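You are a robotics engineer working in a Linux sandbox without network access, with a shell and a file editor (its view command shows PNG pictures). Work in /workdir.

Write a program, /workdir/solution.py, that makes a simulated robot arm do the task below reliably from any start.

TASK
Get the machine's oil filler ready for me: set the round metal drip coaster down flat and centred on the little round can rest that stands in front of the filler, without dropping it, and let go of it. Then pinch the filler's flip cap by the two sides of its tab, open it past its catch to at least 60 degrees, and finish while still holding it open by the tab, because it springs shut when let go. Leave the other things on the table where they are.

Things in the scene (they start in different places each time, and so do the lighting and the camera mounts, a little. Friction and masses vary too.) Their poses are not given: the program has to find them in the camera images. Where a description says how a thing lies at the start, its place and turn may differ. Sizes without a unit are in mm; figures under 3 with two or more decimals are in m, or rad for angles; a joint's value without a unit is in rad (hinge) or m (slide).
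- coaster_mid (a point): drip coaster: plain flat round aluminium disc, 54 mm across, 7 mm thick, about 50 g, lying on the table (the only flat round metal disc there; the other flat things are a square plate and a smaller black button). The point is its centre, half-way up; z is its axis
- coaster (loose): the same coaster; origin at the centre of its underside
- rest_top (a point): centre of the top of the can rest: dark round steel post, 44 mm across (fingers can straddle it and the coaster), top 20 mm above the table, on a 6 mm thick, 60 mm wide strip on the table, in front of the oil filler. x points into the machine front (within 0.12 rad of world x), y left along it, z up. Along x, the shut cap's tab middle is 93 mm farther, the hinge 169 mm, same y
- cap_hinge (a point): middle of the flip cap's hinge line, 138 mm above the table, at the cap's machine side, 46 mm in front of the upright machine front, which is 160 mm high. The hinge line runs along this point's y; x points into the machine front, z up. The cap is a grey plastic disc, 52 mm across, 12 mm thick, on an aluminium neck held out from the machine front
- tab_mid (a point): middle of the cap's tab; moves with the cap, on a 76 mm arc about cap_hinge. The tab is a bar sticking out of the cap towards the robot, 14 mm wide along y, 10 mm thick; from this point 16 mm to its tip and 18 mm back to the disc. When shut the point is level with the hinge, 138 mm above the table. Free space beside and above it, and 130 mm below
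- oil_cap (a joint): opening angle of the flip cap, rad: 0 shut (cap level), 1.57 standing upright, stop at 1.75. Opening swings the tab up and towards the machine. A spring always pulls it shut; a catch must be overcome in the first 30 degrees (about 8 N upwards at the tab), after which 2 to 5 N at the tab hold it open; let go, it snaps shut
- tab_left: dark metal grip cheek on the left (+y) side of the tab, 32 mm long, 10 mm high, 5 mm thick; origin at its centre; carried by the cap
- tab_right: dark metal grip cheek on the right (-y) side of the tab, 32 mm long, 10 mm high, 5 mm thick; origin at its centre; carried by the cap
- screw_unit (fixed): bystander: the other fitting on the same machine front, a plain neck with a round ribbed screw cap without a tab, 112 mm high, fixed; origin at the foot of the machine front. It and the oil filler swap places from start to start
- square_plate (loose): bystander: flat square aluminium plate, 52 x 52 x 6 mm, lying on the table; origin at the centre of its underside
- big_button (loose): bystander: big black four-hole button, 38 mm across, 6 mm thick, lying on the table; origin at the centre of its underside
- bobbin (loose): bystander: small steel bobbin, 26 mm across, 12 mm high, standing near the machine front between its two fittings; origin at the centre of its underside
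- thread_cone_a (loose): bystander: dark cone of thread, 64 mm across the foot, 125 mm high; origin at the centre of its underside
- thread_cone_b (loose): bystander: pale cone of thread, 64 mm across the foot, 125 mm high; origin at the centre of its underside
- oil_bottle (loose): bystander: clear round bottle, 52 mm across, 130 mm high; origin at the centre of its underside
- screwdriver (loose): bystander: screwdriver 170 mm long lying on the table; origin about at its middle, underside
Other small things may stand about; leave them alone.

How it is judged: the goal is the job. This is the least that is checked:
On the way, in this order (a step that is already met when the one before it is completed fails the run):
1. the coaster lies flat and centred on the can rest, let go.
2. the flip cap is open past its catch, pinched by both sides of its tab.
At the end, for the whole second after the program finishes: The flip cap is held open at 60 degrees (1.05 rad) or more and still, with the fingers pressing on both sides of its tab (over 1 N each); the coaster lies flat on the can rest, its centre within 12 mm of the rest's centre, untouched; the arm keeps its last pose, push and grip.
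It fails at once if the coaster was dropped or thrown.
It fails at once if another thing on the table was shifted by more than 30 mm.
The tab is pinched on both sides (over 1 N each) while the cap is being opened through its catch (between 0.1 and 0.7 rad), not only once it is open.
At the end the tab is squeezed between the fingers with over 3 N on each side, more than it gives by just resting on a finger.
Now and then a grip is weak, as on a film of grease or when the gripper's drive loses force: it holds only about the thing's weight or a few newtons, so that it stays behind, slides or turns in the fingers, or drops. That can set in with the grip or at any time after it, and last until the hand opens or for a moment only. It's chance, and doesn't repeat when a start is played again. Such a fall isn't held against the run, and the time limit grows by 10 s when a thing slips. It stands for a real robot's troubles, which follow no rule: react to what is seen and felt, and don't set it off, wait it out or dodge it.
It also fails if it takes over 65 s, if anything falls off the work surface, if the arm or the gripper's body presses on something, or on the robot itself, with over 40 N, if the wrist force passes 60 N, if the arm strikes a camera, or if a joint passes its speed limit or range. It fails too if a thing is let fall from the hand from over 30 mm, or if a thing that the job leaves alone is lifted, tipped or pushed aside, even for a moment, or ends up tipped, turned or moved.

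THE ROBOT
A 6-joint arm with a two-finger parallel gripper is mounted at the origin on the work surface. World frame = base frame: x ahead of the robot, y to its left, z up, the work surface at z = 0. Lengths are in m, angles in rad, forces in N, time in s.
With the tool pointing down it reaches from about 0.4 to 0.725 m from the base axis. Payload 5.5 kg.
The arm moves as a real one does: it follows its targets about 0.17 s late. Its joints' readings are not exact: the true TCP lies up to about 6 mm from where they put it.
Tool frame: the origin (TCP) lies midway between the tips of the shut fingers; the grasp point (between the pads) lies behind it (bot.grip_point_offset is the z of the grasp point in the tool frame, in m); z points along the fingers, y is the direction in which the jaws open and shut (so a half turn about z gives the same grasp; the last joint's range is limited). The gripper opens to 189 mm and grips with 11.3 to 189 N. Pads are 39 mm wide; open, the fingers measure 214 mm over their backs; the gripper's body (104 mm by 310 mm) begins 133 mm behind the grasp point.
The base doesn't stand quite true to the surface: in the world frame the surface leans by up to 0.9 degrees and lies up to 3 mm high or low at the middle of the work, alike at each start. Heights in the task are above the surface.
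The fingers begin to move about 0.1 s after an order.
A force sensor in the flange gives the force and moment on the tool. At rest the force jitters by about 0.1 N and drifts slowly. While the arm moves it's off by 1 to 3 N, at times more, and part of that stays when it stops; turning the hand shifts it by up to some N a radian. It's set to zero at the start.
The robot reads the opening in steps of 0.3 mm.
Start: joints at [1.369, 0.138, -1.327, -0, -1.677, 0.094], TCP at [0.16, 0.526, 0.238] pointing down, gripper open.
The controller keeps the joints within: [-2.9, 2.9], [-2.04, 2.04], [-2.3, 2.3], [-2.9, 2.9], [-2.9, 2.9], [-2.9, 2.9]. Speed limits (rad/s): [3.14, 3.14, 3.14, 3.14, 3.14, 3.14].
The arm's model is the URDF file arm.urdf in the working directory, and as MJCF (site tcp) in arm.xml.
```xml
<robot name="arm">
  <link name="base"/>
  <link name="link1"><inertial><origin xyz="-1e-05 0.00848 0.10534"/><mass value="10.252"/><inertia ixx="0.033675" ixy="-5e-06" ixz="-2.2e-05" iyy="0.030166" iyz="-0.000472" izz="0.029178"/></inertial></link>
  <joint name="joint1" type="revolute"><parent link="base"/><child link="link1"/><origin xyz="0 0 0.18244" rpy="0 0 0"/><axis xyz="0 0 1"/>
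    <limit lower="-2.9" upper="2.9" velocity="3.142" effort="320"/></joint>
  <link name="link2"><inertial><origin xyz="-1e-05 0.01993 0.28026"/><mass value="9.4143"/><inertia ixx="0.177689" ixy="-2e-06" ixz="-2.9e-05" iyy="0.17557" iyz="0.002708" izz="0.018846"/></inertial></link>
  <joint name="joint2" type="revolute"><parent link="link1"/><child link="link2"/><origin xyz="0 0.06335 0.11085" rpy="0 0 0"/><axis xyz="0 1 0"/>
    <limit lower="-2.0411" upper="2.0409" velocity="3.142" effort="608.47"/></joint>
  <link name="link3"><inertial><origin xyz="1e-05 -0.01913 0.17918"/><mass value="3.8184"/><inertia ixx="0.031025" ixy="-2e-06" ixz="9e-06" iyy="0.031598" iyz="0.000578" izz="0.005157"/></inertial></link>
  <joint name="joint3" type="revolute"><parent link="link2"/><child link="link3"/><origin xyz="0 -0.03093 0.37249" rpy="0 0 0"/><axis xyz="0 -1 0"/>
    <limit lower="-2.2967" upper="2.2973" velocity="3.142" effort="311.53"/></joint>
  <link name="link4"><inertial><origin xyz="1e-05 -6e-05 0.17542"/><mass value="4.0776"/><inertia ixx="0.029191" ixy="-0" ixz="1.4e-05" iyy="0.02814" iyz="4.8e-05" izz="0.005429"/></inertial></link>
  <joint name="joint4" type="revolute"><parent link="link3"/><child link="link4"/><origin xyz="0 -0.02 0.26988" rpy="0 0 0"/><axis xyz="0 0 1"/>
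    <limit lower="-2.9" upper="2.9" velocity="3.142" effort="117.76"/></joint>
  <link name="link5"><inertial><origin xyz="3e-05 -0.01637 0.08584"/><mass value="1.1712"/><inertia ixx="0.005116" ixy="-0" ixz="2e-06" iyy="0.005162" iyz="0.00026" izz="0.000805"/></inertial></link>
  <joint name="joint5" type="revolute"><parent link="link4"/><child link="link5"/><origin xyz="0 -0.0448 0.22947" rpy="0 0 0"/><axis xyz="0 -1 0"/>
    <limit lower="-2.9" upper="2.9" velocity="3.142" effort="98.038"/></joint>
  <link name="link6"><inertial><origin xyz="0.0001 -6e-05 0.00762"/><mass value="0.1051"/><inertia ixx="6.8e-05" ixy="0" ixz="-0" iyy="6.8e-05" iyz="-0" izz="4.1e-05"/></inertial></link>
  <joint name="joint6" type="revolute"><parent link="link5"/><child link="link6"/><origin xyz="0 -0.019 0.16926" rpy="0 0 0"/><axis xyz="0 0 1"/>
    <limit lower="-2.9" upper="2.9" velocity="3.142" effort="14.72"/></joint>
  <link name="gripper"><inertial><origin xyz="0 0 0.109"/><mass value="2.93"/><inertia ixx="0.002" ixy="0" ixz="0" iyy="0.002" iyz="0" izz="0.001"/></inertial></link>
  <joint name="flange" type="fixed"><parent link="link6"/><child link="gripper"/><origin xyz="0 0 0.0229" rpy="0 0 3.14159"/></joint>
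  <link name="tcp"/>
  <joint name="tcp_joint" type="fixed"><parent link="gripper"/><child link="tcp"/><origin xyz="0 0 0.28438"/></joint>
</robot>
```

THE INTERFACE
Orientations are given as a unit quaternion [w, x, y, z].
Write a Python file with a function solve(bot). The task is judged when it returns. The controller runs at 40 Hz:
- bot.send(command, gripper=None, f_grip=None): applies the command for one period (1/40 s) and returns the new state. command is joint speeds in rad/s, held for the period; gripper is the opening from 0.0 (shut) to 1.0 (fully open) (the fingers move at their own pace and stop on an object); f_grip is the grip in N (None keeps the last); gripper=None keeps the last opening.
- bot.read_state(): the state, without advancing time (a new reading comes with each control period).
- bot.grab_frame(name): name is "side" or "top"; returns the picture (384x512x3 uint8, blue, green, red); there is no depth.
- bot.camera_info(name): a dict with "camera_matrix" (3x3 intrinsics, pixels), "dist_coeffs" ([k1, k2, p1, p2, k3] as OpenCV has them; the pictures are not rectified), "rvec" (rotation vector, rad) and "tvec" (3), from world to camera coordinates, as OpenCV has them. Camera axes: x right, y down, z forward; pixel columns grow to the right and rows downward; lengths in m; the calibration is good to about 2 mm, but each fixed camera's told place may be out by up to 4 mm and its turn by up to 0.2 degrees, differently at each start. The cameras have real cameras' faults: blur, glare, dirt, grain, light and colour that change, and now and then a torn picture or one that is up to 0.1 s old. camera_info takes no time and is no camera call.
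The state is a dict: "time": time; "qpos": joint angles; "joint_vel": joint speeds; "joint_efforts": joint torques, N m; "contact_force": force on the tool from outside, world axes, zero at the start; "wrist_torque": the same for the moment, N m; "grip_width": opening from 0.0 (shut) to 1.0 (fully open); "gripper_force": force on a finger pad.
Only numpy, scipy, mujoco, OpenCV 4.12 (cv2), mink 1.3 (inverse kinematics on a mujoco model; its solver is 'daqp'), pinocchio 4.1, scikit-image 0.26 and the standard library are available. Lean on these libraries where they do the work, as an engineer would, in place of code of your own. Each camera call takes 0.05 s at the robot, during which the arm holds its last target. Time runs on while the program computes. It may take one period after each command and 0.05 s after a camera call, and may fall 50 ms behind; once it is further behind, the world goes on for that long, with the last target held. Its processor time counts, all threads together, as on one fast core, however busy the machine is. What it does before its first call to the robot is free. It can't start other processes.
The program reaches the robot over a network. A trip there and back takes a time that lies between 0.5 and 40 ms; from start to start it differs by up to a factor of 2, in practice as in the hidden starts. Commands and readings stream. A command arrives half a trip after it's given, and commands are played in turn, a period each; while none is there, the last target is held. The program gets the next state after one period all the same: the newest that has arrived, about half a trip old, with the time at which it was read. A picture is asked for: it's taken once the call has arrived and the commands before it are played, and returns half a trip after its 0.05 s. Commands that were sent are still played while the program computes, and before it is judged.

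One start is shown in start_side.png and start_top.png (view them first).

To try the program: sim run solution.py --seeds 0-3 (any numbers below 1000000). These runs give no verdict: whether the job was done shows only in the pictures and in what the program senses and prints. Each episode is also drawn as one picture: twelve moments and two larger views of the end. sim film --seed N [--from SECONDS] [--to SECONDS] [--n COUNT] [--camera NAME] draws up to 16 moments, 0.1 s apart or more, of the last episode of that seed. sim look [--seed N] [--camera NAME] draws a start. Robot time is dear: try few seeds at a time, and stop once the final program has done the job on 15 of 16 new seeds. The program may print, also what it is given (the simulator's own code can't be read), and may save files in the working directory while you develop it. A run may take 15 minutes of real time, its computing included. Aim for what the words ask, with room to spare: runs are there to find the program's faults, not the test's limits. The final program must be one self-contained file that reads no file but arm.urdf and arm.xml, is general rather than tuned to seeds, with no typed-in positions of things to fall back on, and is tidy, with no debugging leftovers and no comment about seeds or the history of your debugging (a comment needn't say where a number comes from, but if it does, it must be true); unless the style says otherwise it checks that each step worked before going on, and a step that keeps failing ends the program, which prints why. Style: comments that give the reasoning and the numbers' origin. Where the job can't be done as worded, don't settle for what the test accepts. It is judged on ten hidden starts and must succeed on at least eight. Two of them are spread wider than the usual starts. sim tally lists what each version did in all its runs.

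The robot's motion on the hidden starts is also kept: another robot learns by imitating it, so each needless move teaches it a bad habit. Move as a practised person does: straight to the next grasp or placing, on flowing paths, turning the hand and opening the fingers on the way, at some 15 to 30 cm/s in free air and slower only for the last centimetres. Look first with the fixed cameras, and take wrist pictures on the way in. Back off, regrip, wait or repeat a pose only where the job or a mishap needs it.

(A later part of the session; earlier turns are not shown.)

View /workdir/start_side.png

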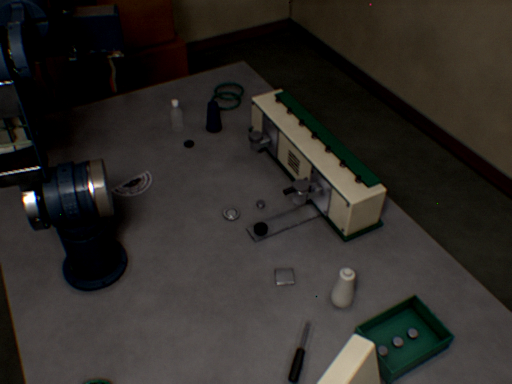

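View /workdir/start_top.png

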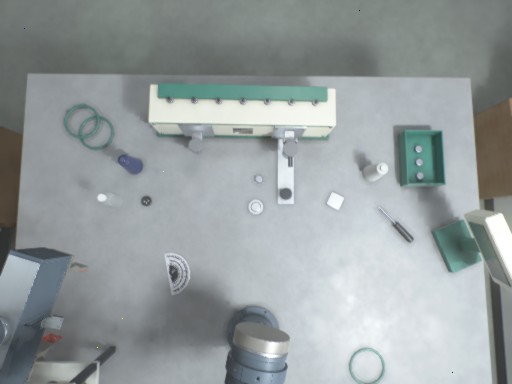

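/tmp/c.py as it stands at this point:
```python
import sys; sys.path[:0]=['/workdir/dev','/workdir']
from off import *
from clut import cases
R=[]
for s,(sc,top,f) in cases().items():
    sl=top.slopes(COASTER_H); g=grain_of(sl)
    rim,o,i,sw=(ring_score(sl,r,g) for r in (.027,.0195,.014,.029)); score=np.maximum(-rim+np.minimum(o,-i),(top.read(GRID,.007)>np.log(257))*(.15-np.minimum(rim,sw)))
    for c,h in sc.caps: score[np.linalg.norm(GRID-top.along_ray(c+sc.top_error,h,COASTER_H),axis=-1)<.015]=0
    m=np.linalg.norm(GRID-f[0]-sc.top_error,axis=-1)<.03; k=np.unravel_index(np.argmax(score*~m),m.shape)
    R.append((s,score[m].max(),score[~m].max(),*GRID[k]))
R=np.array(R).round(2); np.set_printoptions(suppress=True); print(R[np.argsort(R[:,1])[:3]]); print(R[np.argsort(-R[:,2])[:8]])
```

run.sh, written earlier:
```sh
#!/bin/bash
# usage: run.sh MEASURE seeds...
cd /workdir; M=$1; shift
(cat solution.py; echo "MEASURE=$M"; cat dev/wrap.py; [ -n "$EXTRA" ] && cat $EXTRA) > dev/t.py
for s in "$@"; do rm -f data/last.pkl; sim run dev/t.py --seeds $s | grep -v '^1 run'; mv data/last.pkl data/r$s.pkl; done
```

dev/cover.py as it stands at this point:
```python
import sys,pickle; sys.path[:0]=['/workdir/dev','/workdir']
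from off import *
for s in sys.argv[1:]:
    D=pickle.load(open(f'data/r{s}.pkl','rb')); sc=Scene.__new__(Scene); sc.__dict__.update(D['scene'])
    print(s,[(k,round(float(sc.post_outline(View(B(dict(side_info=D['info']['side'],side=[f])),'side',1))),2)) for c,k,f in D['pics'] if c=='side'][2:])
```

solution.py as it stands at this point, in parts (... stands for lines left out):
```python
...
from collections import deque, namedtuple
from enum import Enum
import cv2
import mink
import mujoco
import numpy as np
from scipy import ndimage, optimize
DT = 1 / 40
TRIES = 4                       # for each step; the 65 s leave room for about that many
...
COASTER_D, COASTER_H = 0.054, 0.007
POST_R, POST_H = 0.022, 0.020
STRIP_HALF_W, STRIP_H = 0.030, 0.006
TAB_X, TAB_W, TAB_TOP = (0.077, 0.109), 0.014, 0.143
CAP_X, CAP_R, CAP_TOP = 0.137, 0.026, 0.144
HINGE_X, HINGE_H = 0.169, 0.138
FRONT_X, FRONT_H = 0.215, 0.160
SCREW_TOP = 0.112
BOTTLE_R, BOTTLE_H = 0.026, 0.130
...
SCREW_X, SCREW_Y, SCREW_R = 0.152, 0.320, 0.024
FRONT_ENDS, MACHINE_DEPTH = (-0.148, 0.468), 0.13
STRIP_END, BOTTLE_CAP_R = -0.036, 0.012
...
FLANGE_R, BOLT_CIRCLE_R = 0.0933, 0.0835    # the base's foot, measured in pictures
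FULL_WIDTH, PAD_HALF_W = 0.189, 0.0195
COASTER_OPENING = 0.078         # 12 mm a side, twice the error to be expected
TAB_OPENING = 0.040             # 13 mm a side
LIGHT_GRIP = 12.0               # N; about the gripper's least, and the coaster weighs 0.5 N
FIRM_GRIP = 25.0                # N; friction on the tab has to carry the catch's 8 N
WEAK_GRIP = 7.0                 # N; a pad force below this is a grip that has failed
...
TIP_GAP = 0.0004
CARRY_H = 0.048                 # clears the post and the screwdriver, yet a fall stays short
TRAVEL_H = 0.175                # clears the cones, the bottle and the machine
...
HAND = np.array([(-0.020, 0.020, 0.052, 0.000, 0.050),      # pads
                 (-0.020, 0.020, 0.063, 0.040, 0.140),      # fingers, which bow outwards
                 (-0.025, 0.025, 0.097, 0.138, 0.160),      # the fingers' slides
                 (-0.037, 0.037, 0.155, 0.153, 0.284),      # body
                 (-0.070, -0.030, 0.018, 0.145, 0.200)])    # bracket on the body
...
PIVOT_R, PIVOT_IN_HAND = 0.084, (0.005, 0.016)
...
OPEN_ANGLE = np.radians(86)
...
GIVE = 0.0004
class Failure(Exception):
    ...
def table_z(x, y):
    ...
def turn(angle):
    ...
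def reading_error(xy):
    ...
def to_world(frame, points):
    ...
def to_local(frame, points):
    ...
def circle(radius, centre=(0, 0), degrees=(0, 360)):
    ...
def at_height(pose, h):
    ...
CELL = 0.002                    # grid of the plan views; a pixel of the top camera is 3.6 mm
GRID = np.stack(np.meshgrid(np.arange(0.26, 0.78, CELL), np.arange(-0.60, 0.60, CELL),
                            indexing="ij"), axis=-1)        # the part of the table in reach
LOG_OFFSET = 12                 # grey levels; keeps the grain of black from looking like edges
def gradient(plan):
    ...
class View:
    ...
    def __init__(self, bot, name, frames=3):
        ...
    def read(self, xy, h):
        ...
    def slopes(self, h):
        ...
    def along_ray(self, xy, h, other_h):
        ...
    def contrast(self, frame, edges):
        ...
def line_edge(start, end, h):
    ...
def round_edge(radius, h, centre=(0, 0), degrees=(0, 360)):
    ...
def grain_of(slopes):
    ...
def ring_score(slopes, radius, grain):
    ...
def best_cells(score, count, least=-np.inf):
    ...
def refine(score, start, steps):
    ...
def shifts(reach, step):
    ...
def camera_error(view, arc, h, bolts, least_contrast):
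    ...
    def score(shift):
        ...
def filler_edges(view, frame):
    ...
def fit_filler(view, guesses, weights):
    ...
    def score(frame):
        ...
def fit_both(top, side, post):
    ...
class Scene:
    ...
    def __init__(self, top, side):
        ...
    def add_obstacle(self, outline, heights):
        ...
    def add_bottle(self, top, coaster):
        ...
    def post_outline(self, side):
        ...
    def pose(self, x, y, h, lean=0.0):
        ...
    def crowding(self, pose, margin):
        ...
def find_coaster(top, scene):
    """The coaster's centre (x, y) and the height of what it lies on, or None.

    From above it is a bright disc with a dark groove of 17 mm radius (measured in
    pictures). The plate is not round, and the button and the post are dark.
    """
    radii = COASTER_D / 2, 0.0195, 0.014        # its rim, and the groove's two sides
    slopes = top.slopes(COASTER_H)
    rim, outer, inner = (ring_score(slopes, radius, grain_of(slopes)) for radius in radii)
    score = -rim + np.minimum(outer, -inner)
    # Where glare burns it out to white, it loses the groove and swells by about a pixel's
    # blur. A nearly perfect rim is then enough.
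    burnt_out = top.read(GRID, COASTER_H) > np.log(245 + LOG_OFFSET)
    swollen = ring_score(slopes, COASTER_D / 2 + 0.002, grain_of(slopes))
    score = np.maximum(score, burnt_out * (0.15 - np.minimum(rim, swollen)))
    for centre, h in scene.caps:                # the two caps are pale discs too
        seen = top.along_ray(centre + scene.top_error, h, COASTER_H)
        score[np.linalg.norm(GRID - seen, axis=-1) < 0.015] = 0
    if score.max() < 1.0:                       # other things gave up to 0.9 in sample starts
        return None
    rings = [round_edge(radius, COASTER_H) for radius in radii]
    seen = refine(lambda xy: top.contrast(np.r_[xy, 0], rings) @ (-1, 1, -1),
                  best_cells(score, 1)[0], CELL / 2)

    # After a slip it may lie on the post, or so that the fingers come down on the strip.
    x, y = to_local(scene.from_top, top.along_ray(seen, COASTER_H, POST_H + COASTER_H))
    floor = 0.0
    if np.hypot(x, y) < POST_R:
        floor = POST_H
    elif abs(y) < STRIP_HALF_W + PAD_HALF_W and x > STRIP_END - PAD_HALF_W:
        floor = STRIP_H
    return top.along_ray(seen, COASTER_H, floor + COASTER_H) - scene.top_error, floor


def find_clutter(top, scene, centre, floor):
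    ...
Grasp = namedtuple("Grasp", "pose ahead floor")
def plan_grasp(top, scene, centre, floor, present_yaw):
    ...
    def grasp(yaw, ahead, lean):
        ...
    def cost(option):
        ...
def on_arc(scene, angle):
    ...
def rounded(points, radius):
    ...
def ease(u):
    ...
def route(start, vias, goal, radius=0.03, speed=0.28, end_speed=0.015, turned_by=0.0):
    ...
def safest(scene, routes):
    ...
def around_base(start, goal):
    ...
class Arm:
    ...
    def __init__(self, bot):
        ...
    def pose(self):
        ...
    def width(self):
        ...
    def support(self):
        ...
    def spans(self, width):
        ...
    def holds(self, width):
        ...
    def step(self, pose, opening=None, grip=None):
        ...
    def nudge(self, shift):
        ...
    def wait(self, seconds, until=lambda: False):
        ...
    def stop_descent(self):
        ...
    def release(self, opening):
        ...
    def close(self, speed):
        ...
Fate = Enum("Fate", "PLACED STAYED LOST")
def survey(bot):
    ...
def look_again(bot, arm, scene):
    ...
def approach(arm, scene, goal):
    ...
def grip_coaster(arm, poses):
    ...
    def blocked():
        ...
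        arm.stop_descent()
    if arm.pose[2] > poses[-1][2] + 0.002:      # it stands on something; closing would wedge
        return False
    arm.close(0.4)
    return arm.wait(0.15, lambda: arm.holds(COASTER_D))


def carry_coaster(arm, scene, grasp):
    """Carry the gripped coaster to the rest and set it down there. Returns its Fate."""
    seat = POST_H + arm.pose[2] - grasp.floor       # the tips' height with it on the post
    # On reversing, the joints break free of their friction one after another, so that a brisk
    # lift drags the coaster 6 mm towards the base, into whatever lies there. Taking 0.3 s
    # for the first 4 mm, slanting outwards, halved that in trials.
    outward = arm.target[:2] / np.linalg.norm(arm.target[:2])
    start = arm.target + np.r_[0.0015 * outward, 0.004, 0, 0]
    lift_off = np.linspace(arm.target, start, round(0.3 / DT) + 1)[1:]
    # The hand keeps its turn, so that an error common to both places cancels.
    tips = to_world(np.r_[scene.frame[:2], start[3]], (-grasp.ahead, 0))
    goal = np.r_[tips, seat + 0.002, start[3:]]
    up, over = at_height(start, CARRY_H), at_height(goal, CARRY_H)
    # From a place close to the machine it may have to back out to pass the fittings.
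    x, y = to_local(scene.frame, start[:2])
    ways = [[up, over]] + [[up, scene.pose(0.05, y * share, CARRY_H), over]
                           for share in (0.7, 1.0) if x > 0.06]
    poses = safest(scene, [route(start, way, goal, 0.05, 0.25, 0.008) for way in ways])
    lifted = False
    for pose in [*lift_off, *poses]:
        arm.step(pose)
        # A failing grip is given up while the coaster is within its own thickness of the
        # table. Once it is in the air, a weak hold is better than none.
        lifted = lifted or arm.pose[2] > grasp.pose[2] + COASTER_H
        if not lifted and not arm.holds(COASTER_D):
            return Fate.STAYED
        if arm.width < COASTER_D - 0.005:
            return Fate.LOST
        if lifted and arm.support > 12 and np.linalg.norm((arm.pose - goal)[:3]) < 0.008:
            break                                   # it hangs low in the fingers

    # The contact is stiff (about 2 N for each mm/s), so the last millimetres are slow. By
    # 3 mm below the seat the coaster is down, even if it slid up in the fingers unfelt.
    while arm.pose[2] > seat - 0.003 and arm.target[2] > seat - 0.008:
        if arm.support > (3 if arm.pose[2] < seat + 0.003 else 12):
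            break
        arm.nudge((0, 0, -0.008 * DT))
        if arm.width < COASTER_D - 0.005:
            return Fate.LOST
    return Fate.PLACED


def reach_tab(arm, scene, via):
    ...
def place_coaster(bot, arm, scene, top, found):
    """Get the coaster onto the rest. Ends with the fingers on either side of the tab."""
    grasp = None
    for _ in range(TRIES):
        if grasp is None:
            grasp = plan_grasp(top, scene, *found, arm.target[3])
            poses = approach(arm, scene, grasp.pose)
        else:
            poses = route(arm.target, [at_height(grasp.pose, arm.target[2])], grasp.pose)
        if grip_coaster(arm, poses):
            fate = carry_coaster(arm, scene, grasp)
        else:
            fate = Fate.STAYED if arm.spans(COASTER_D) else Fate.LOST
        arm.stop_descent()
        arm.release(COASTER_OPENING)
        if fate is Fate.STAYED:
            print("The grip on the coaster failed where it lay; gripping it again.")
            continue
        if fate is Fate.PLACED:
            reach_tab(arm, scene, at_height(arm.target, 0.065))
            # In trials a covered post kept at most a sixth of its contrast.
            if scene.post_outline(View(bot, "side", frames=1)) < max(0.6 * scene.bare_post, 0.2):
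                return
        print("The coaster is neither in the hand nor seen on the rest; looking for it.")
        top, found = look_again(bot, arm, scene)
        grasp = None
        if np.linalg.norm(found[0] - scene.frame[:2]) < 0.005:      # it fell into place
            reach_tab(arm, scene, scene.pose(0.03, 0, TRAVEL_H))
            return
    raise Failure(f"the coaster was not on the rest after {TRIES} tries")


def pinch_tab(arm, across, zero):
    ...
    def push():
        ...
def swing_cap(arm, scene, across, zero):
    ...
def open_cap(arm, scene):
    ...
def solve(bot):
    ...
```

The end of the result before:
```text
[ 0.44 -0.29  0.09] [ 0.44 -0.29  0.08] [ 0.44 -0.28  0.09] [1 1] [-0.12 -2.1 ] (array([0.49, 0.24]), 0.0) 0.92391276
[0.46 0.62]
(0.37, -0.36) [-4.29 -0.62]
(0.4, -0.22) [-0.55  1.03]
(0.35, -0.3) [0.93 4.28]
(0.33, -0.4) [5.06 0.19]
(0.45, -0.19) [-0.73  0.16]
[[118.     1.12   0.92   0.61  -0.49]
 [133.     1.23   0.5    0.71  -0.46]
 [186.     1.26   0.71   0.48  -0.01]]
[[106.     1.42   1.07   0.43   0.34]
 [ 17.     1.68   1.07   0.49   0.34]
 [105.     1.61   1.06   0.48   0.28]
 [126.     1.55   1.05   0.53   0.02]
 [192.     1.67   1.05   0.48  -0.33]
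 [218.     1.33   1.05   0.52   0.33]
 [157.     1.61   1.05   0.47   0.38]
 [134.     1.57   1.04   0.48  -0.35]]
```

```bash
cd /workdir && python - <<'E'
s=open('solution.py').read()
s=s.replace('''    # Where glare burns it out to white, it loses the groove and swells by about a pixel's
    # blur. A nearly perfect rim is then enough.
''','''    # Where glare burns it out to white, it loses the groove and swells. A rim of 0.95 is
    # then enough; other burnt-out things gave up to 0.92 in sample starts.
''').replace("burnt_out * (0.15 - np","burnt_out * (0.05 - np").replace("    if score.max() < 1.0:                       # other things gave up to 0.9 in sample starts","    if score.max() < 1.0:                       # it gave 1.1 to 1.9 in sample starts")
open('solution.py','w').write(s)
E
python dev/reg.py; sed -i 's/(.15-np/(.05-np/' /tmp/c.py; echo 'print(R[:,1].max())' >> /tmp/c.py; python /tmp/c.py; awk 'length>100' solution.py; sed -n '/^def fit_both/,/self.top_error = /p;/^def find_coaster/,/^def find_cl/p' solution.py
```

```text
[ 0.44 -0.29  0.09] [ 0.44 -0.29  0.08] [ 0.44 -0.28  0.09] [1 1] [-0.12 -2.1 ] (array([0.49, 0.24]), 0.0) 0.92391276
[0.47 0.62]
(0.37, -0.36) None
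(0.4, -0.22) [-0.55  1.03]
(0.35, -0.3) None
(0.33, -0.4) None
(0.45, -0.19) [-0.73  0.16]
[[118.     1.1    0.82   0.61  -0.49]
 [133.     1.23   0.5    0.71  -0.46]
 [186.     1.26   0.71   0.48  -0.01]]
[[106.     1.42   0.97   0.43   0.34]
 [ 17.     1.68   0.97   0.49   0.34]
 [105.     1.61   0.96   0.48   0.28]
 [126.     1.55   0.95   0.53   0.02]
 [192.     1.67   0.95   0.48  -0.33]
 [218.     1.33   0.95   0.52   0.33]
 [157.     1.61   0.95   0.47   0.38]
 [134.     1.57   0.94   0.48  -0.35]]
1.95
def fit_both(top, side, post):
    """The filler frame near post as each camera sees it, and the two contrasts."""
    guesses = [np.r_[post, yaw] for yaw in np.arange(-0.24, 0.25, 0.015)]
    from_top, top_contrast = fit_filler(top, guesses, [2, 1, 1, 1, 1])
    # From the side the tab glints, so it is left out there.
    guesses = [from_top + (*shift, 0) for shift in shifts(0.016, 0.004)]
    from_side, side_contrast = fit_filler(side, guesses, [2, 1, 1, 0, 0])
    # Farther apart than the cameras' errors allow, they are not seeing the same thing.
    gap = from_side - from_top
    agree = np.hypot(*gap[:2]) < 0.022 and abs(gap[2]) < 0.03
    return from_top, from_side, (top_contrast, side_contrast if agree else 0.0)


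class Scene:
    """Where the filler and the machine stand, from both cameras."""

    def __init__(self, top, side):
        # Any dark disc may be the post; only the real one has the tab and machine behind it.
        # Glare can wash out one picture, so both vote. The top one sees the tab and counts double.
        slopes = top.slopes(POST_H)
        discs = best_cells(ring_score(slopes, POST_R, grain_of(slopes)), 4)
        fits = [fit_both(top, side, disc) for disc in discs]
        self.from_top, self.from_side, contrasts = max(fits, key=lambda fit: np.dot(fit[2], (2, 1)))
        if sum(contrasts) < 0.2:        # about 1 is usual
            raise Failure("the can rest and the filler cannot be made out")
        self.bare_post = self.post_outline(side)

        # What is left of the two cameras' errors is independent, so their mean is better
        # than either. The side camera looks along y at a slant and counts less that way.
        top_shift, top_doubt = camera_error(top, (-70, 105), 0.013, (-30, 30, 90), 0.05)
        side_shift, side_doubt = camera_error(side, (-180, 0), 0.003, (), 0.45)
        self.frame = self.from_top - (*top_shift, 0)
        gap = self.from_side - (*side_shift, 0) - self.frame
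        if contrasts[1] > 0.1 and np.hypot(*gap[:2]) < 0.016:
            self.frame += gap * top_doubt ** 2 / (top_doubt ** 2 + side_doubt ** 2) * (1, 0.7, 1)
        self.top_error = (self.from_top - self.frame)[:2]
def find_coaster(top, scene):
    """The coaster's centre (x, y) and the height of what it lies on, or None.

    From above it is a bright disc with a dark groove of 17 mm radius (measured in
    pictures). The plate is not round, and the button and the post are dark.
    """
    radii = COASTER_D / 2, 0.0195, 0.014        # its rim, and the groove's two sides
    slopes = top.slopes(COASTER_H)
    rim, outer, inner = (ring_score(slopes, radius, grain_of(slopes)) for radius in radii)
    score = -rim + np.minimum(outer, -inner)
    # Where glare burns it out to white, it loses the groove and swells. A rim of 0.95 is
    # then enough; other burnt-out things gave up to 0.92 in sample starts.
    burnt_out = top.read(GRID, COASTER_H) > np.log(245 + LOG_OFFSET)
    swollen = ring_score(slopes, COASTER_D / 2 + 0.002, grain_of(slopes))
    score = np.maximum(score, burnt_out * (0.05 - np.minimum(rim, swollen)))
    for centre, h in scene.caps:                # the two caps are pale discs too
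        seen = top.along_ray(centre + scene.top_error, h, COASTER_H)
        score[np.linalg.norm(GRID - seen, axis=-1) < 0.015] = 0
    if score.max() < 1.0:                       # it gave 1.1 to 1.9 in sample starts
        return None
    rings = [round_edge(radius, COASTER_H) for radius in radii]
    seen = refine(lambda xy: top.contrast(np.r_[xy, 0], rings) @ (-1, 1, -1),
                  best_cells(score, 1)[0], CELL / 2)

    # After a slip it may lie on the post, or so that the fingers come down on the strip.
    x, y = to_local(scene.from_top, top.along_ray(seen, COASTER_H, POST_H + COASTER_H))
    floor = 0.0
    if np.hypot(x, y) < POST_R:
        floor = POST_H
    elif abs(y) < STRIP_HALF_W + PAD_HALF_W and x > STRIP_END - PAD_HALF_W:
        floor = STRIP_H
    return top.along_ray(seen, COASTER_H, floor + COASTER_H) - scene.top_error, floor


def find_clutter(top, scene, centre, floor):
```

```bash
cd /workdir && python - <<'E'
s=open('solution.py').read()
old=s[s.index("    score = -rim + np.minimum(outer, -inner)\n"):s.index("    for centre, h in scene.caps:")]
s=s.replace(old,'''    # Where glare burns it out to white the groove is lost, and a very clear rim must do.
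    burnt_out = top.read(GRID, COASTER_H) > np.log(245 + LOG_OFFSET)
    score = -rim + np.minimum(outer, -inner) + 0.1 * burnt_out
''').replace("    if score.max() < 1.0:                       # it gave 1.1 to 1.9 in sample starts","    if score.max() < 1.0:                       # in sample starts only the coaster reached 1")
open('solution.py','w').write(s)
E
sed -i 's/score=np.maximum(.*$/score=-rim+np.minimum(o,-i)+.1*(top.read(GRID,.007)>np.log(257))/' /tmp/c.py; python /tmp/c.py; python dev/reg.py; awk 'length>100' solution.py
```

```text
[[118.     1.2    0.61   0.75   0.33]
 [133.     1.23   0.5    0.71  -0.46]
 [203.     1.3    0.64   0.47   0.53]]
[[105.     1.61   0.94   0.48   0.28]
 [126.     1.55   0.93   0.53   0.02]
 [218.     1.33   0.93   0.52   0.33]
 [192.     1.67   0.93   0.48  -0.33]
 [193.     1.6    0.91   0.4   -0.34]
 [212.     1.33   0.9    0.47   0.33]
 [106.     1.42   0.9    0.43   0.33]
 [199.     1.53   0.89   0.43  -0.36]]
2.05
[ 0.44 -0.29  0.09] [ 0.44 -0.29  0.08] [ 0.44 -0.28  0.09] [1 1] [-0.12 -2.1 ] (array([0.49, 0.24]), 0.0) 0.92391276
[0.45 0.63]
(0.37, -0.36) None
(0.4, -0.22) [-0.55  1.03]
(0.35, -0.3) None
(0.33, -0.4) None
(0.45, -0.19) [-0.73  0.16]
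```

```bash
cd /workdir && sim run solution.py --seeds 1001; sim run solution.py --seeds 1004-1007; sim tally | tail -1
```

```text
seed 1001: ran (13.33 s, 0.26 s of it while the program computed)
  peaks (forces smoothed over 0.04 s; joint_speed as a share of its limit): {'wrist_N': 13.57, 'joint_speed': 0.18}
  printed:
    The coaster is on the rest and the cap is held open.
seed 1001 drawn, picture: /workdir/pics/film_73_1001.png
1 run
seed 1004: ran (12.4 s, 0.3 s of it while the program computed)
  peaks (forces smoothed over 0.04 s; joint_speed as a share of its limit): {'wrist_N': 13.28, 'joint_speed': 0.2}
  printed:
    The coaster is on the rest and the cap is held open.
seed 1005: ran (11.78 s, 0.28 s of it while the program computed)
  peaks (forces smoothed over 0.04 s; joint_speed as a share of its limit): {'wrist_N': 13.76, 'joint_speed': 0.22}
  printed:
    The coaster is on the rest and the cap is held open.
seed 1006: ran (15.6 s, 0.31 s of it while the program computed)
  peaks (forces smoothed over 0.04 s; joint_speed as a share of its limit): {'wrist_N': 13.2, 'joint_speed': 0.26}
  printed:
    The grip on the coaster failed where it lay; gripping it again.
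    The coaster is on the rest and the cap is held open.
seed 1007: ran (11.73 s, 0.29 s of it while the program computed)
  peaks (forces smoothed over 0.04 s; joint_speed as a share of its limit): {'wrist_N': 13.05, 'joint_speed': 0.34}
  printed:
    The coaster is on the rest and the cap is held open.
seed 1004 drawn, picture: /workdir/pics/film_77_1004.png
seed 1005 drawn, picture: /workdir/pics/film_77_1005.png
seed 1006 drawn, picture: /workdir/pics/film_77_1006.png
seed 1007 drawn, picture: /workdir/pics/film_77_1007.png
4 run
version 22, solution.py as it stands: 5 runs, on seeds 1001,1004-1007; peak wrist force 14 N, highest fall 0 mm, largest shift of a thing to be left alone 0 mm
```

View /workdir/pics/film_77_1006.png

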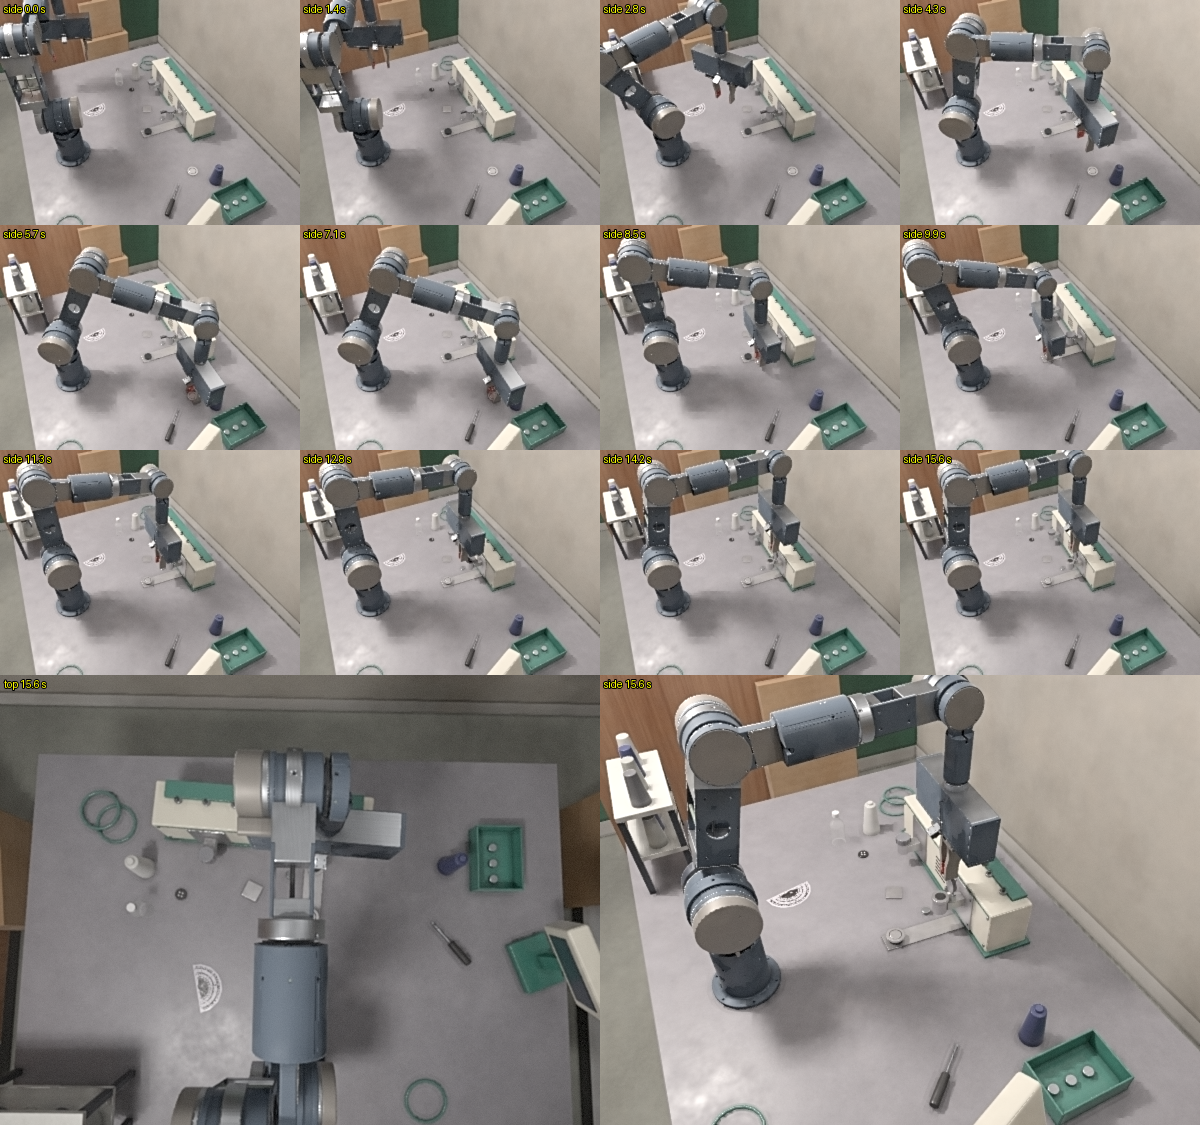

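```bash
cd /workdir && sim run solution.py --seeds 1008-1011 | grep -v drawn; sim tally | tail -1
```

```text
seed 1008: ran (12.66 s, 0.26 s of it while the program computed)
  peaks (forces smoothed over 0.04 s; joint_speed as a share of its limit): {'wrist_N': 13.36, 'joint_speed': 0.24}
  printed:
    The coaster is on the rest and the cap is held open.
seed 1009: ran (17.1 s, 0.28 s of it while the program computed)
  peaks (forces smoothed over 0.04 s; joint_speed as a share of its limit): {'wrist_N': 12.65, 'joint_speed': 0.52}
  printed:
    The grip on the coaster failed where it lay; gripping it again.
    The grip on the coaster failed where it lay; gripping it again.
    The coaster is on the rest and the cap is held open.
seed 1010: ran (15.89 s, 0.23 s of it while the program computed)
  peaks (forces smoothed over 0.04 s; joint_speed as a share of its limit): {'wrist_N': 12.72, 'joint_speed': 0.24}
  printed:
    The coaster is on the rest and the cap is held open.
seed 1011: ran (16.27 s, 0.27 s of it while the program computed)
  peaks (forces smoothed over 0.04 s; joint_speed as a share of its limit): {'wrist_N': 20.18, 'joint_speed': 0.45}
  printed:
    The coaster is on the rest and the cap is held open.
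4 run
version 22, solution.py as it stands: 9 runs, on seeds 1001,1004-1011; peak wrist force 20 N, highest fall 0 mm, largest shift of a thing to be left alone 0 mm
```

```bash
cd /workdir && dev/run.sh 1 1009; python dev/sum.py 1009; python - <<'E'
import pickle
L=pickle.load(open('/workdir/data/r1009.pkl','rb'))['log']
print([l['time'] for l in L if 'close' in l['fn']][0])
E
sim film --seed 1006 --from 5 --to 7.5 --n 16 --camera side
```

```text
seed 1009: ran (18.87 s, 0.22 s of it while the program computed)
  peaks (forces smoothed over 0.04 s; joint_speed as a share of its limit): {'wrist_N': 12.64, 'joint_speed': 0.52}
  printed:
    The coaster is on the rest and the cap is held open.
seed 1009 drawn, picture: /workdir/pics/film_82_1009.png
1009 T 14.1 {'grip_': 4, 'carry': 8, 'reach': 4, 'pinch': 10, 'swing': 14} pinch 21 y 0.3 Fy 8 end [158.    1.3 205.7] F [-7.6 -1.5 -9.6] w 14.0 g 25 coaster [-0.5  1.1] toperr [-1.5 -1.8]
5.3917
picture: /workdir/pics/part_1_1006.png
```

```bash
cd /workdir && sim run solution.py --seeds 1012-1015 | grep -v drawn; sim run solution.py --seeds 1016-1019 | grep -v drawn; sim tally | tail -3
```

```text
seed 1012: ran (15.46 s, 0.43 s of it while the program computed)
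  peaks (forces smoothed over 0.04 s; joint_speed as a share of its limit): {'wrist_N': 13.29, 'joint_speed': 0.25}
  printed:
    The coaster is on the rest and the cap is held open.
seed 1013: ran (13.64 s, 0.33 s of it while the program computed)
  peaks (forces smoothed over 0.04 s; joint_speed as a share of its limit): {'wrist_N': 14.87, 'joint_speed': 0.24}
  printed:
    The coaster is on the rest and the cap is held open.
seed 1014: ran (14.09 s, 0.33 s of it while the program computed)
  peaks (forces smoothed over 0.04 s; joint_speed as a share of its limit): {'wrist_N': 12.1, 'joint_speed': 0.23}
  printed:
    The coaster is on the rest and the cap is held open.
seed 1015: ran (13.77 s, 0.23 s of it while the program computed)
  peaks (forces smoothed over 0.04 s; joint_speed as a share of its limit): {'wrist_N': 13.33, 'joint_speed': 0.25}
  printed:
    The coaster is on the rest and the cap is held open.
4 run
seed 1016: ran (16.04 s, 0.37 s of it while the program computed)
  peaks (forces smoothed over 0.04 s; joint_speed as a share of its limit): {'wrist_N': 15.98, 'joint_speed': 0.24}
  printed:
    The grip on the coaster failed where it lay; gripping it again.
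    The coaster is on the rest and the cap is held open.
seed 1017: ran (12.22 s, 0.17 s of it while the program computed)
  peaks (forces smoothed over 0.04 s; joint_speed as a share of its limit): {'wrist_N': 17.93, 'joint_speed': 0.21}
  printed:
    The coaster is on the rest and the cap is held open.
seed 1018: ran (13.69 s, 0.27 s of it while the program computed)
  peaks (forces smoothed over 0.04 s; joint_speed as a share of its limit): {'wrist_N': 16.97, 'joint_speed': 0.23}
  printed:
    The grip on the coaster failed where it lay; gripping it again.
    The coaster is on the rest and the cap is held open.
seed 1019: ran (12.22 s, 0.35 s of it while the program computed)
  peaks (forces smoothed over 0.04 s; joint_speed as a share of its limit): {'wrist_N': 13.46, 'joint_speed': 0.47}
  printed:
    The coaster is on the rest and the cap is held open.
4 run
version 21, dev/t.py: 1 runs, on seeds 1001; peak wrist force 0 N, highest fall 0 mm, largest shift of a thing to be left alone 0 mm
version 22, solution.py as it stands: 17 runs, on seeds 1001,1004-1019; peak wrist force 20 N, highest fall 0 mm, largest shift of a thing to be left alone 0 mm
version 23, dev/t.py: 1 runs, on seeds 1009; peak wrist force 13 N, highest fall 0 mm, largest shift of a thing to be left alone 0 mm
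```

```bash
cd /workdir && python - <<'E'
import cv2,glob,numpy as np,pickle
T=[]
for s in [1001,*range(1004,1020)]:
    fn=sorted(glob.glob(f'pics/film_*_{s}.png'),key=lambda f:int(f.split('_')[1]))[0]
    im=cv2.imread(fn)[675:,600:][120:350,215:465].astype('f4'); im=np.clip(255*(im/np.percentile(im,99))**.8,0,255).astype('u1')
    im=cv2.resize(im,None,fx=2.5,fy=2.5,interpolation=cv2.INTER_CUBIC); cv2.putText(im,str(s),(4,24),0,.8,(0,255,255),2); T.append(im)
T.append(T[0]*0)
for k in 0,1: cv2.imwrite(f'/tmp/e{k}.png',np.vstack([np.hstack(T[9*k+i:9*k+i+3]) for i in (0,3,6)]))
for s in 181,1009,199:
    L=pickle.load(open(f'data/r{s}.pkl','rb'))['log']; c=[l for l in L if 'carry_coaster' in l['fn']][:35]
    print(s,min(l['gripper_force'] for l in c),[round(f(l['grip_width']*189 for l in c),1) for f in (min,max)])
E
```

View /tmp/e0.png

View /tmp/e1.png

```text
181 11.99811190366745 [53.5, 53.5]
1009 11.998157501220703 [53.5, 53.5]
199 11.99410974397324 [53.5, 53.5]
```

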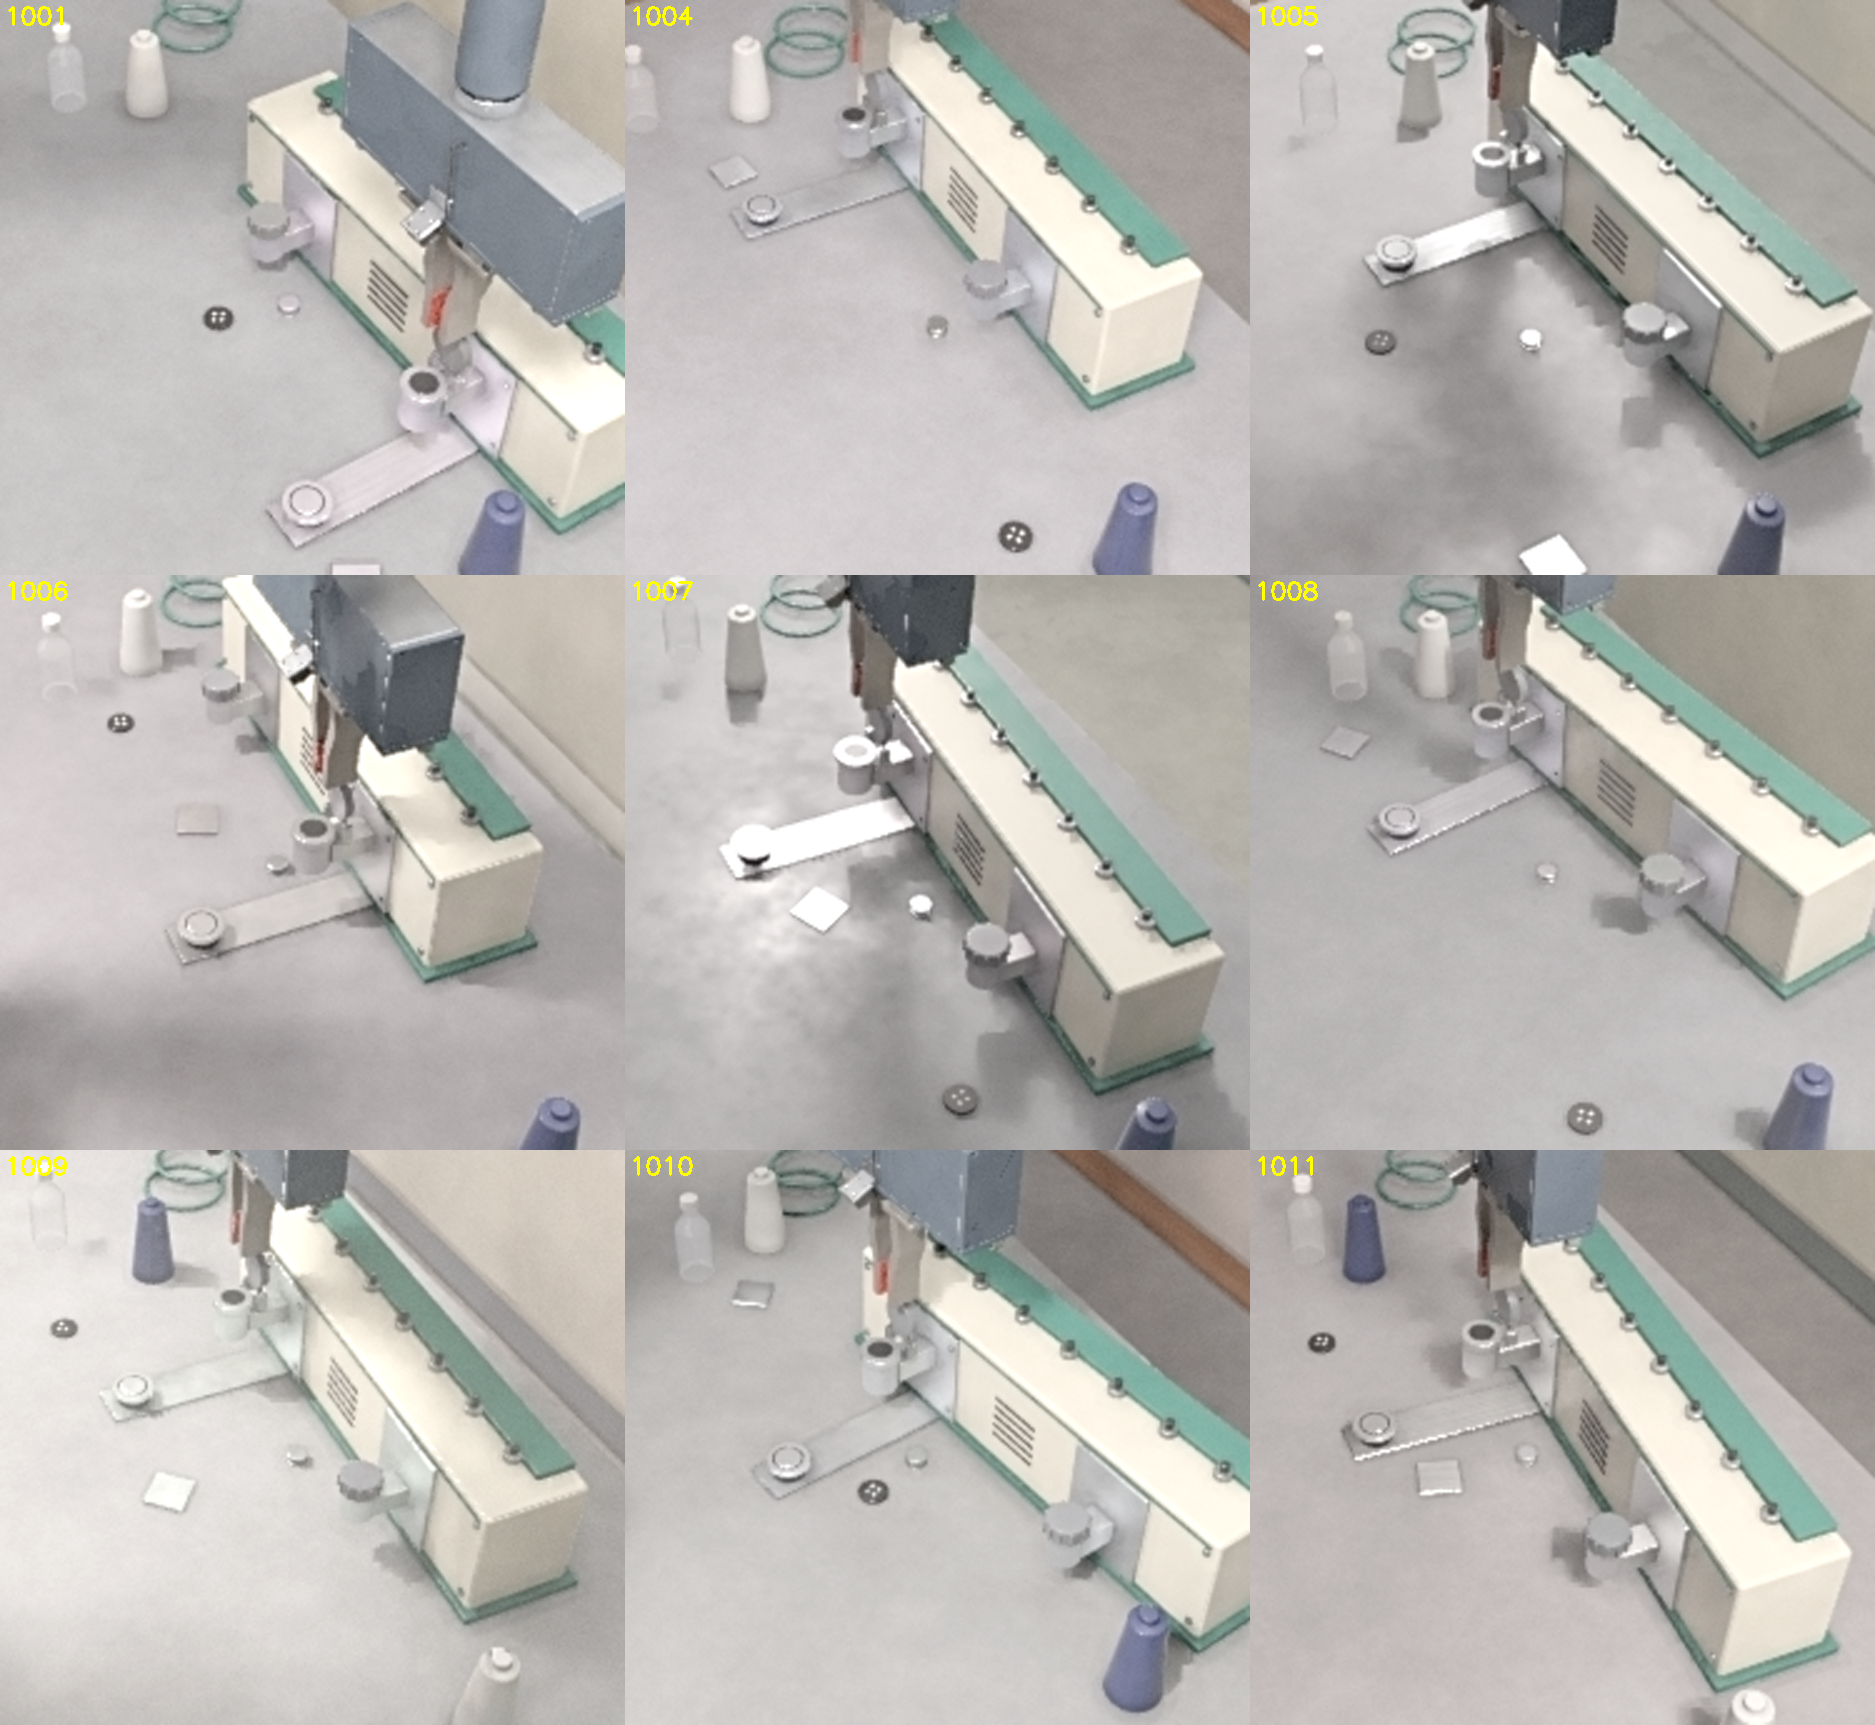

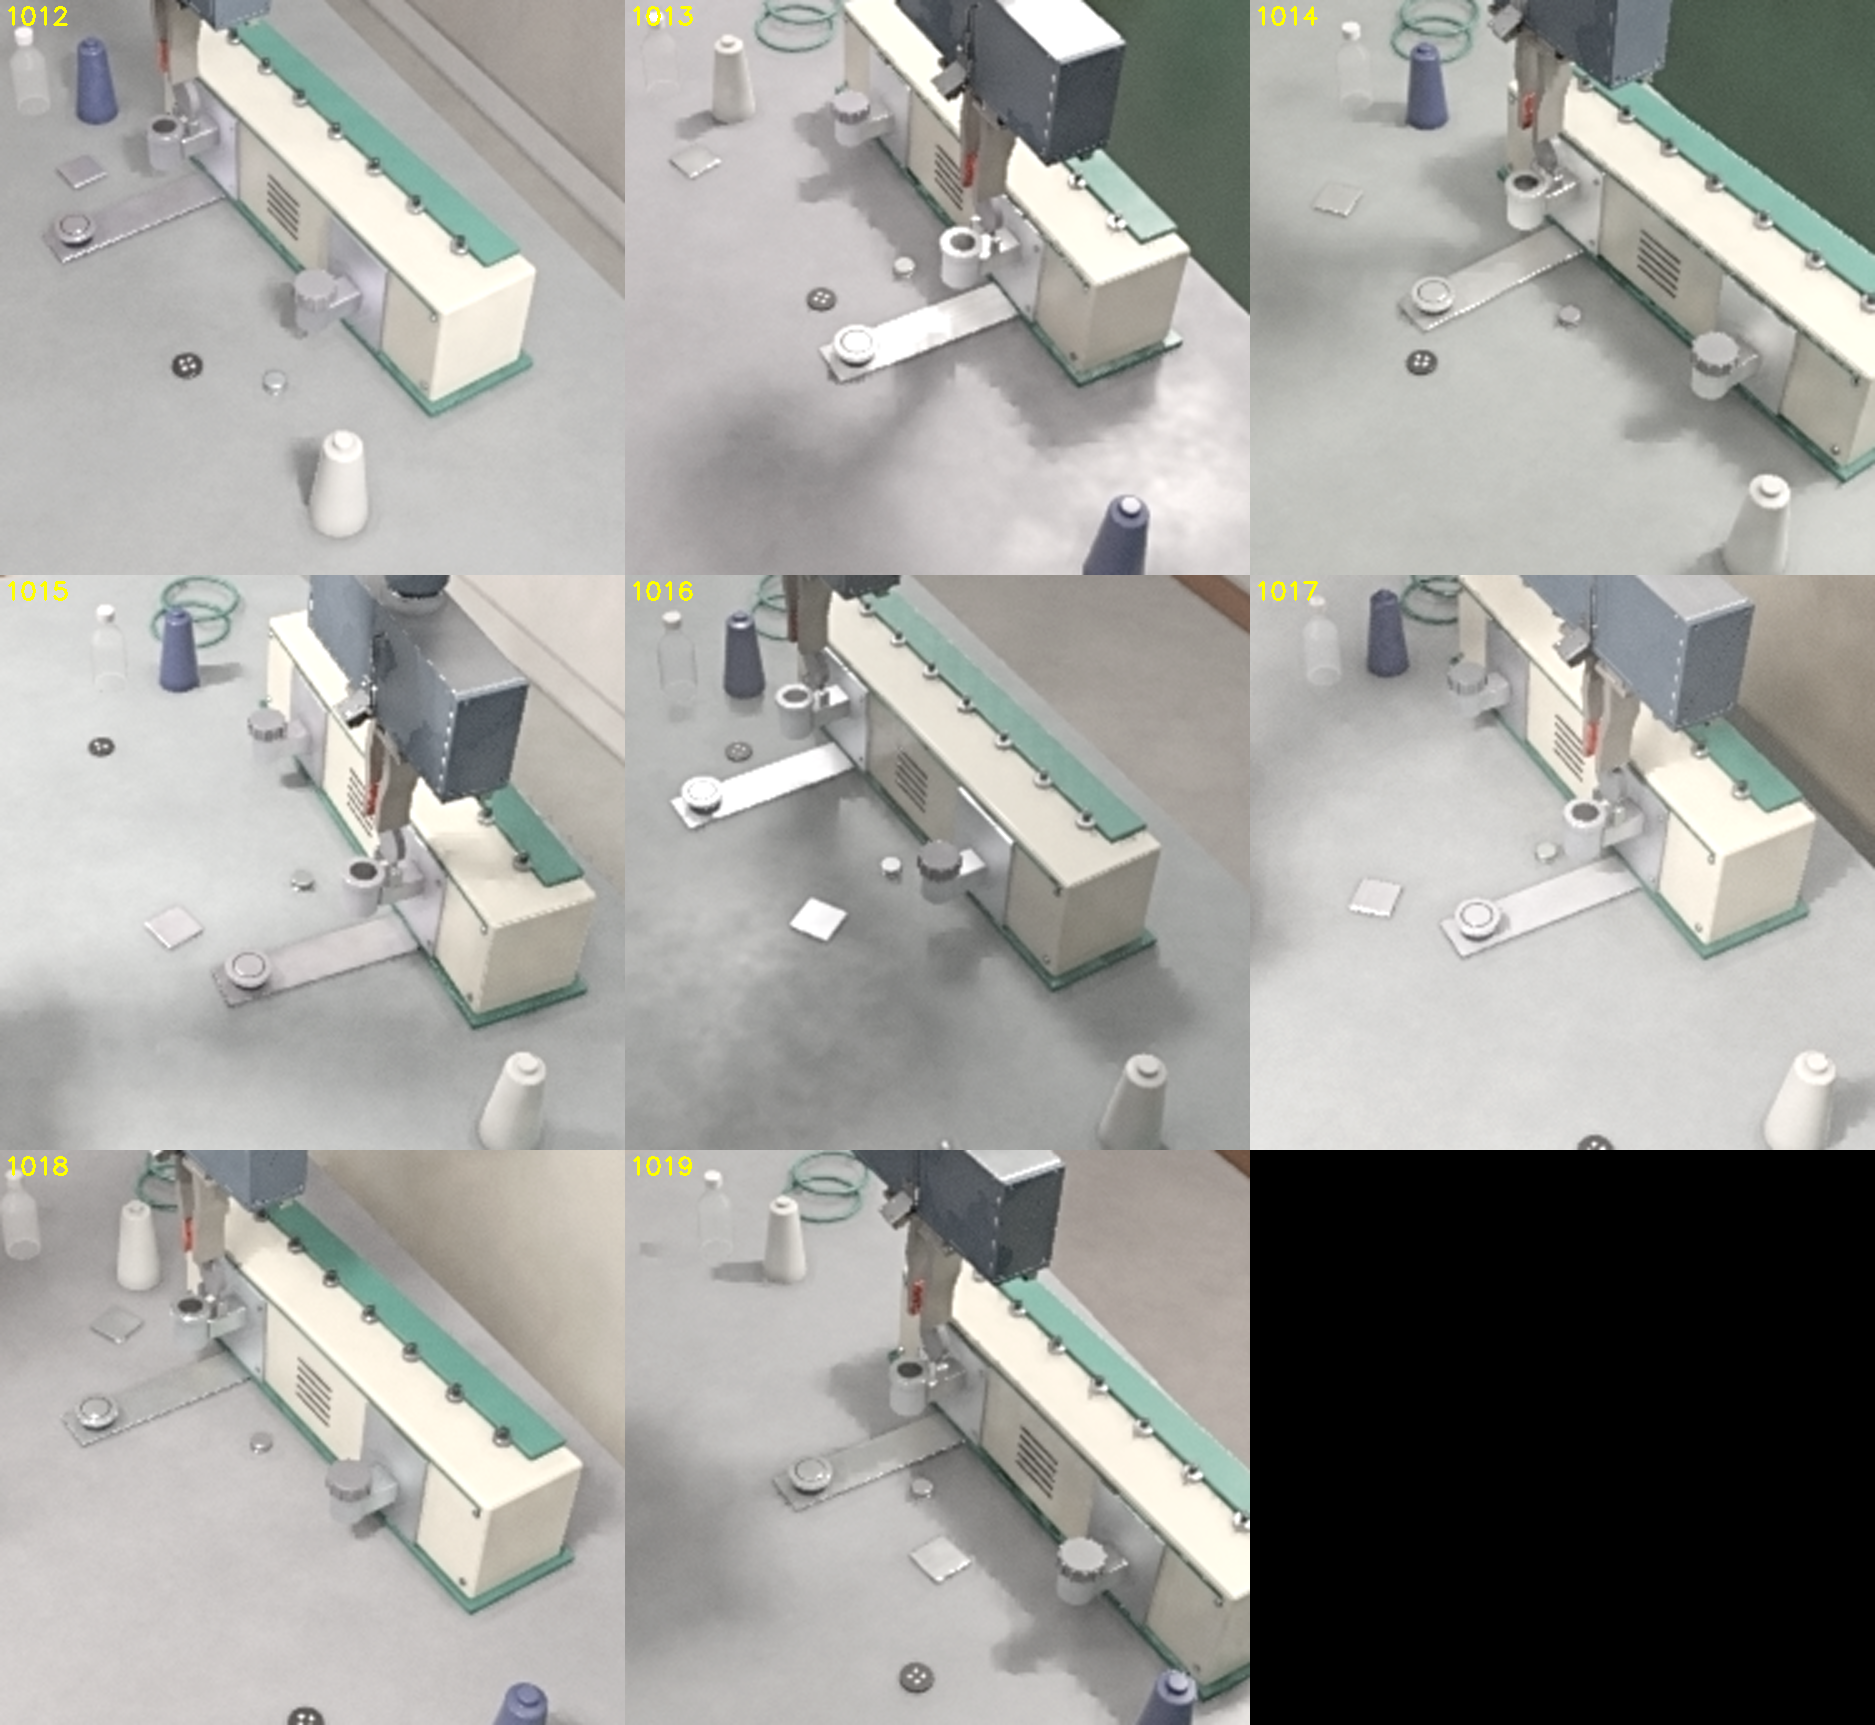

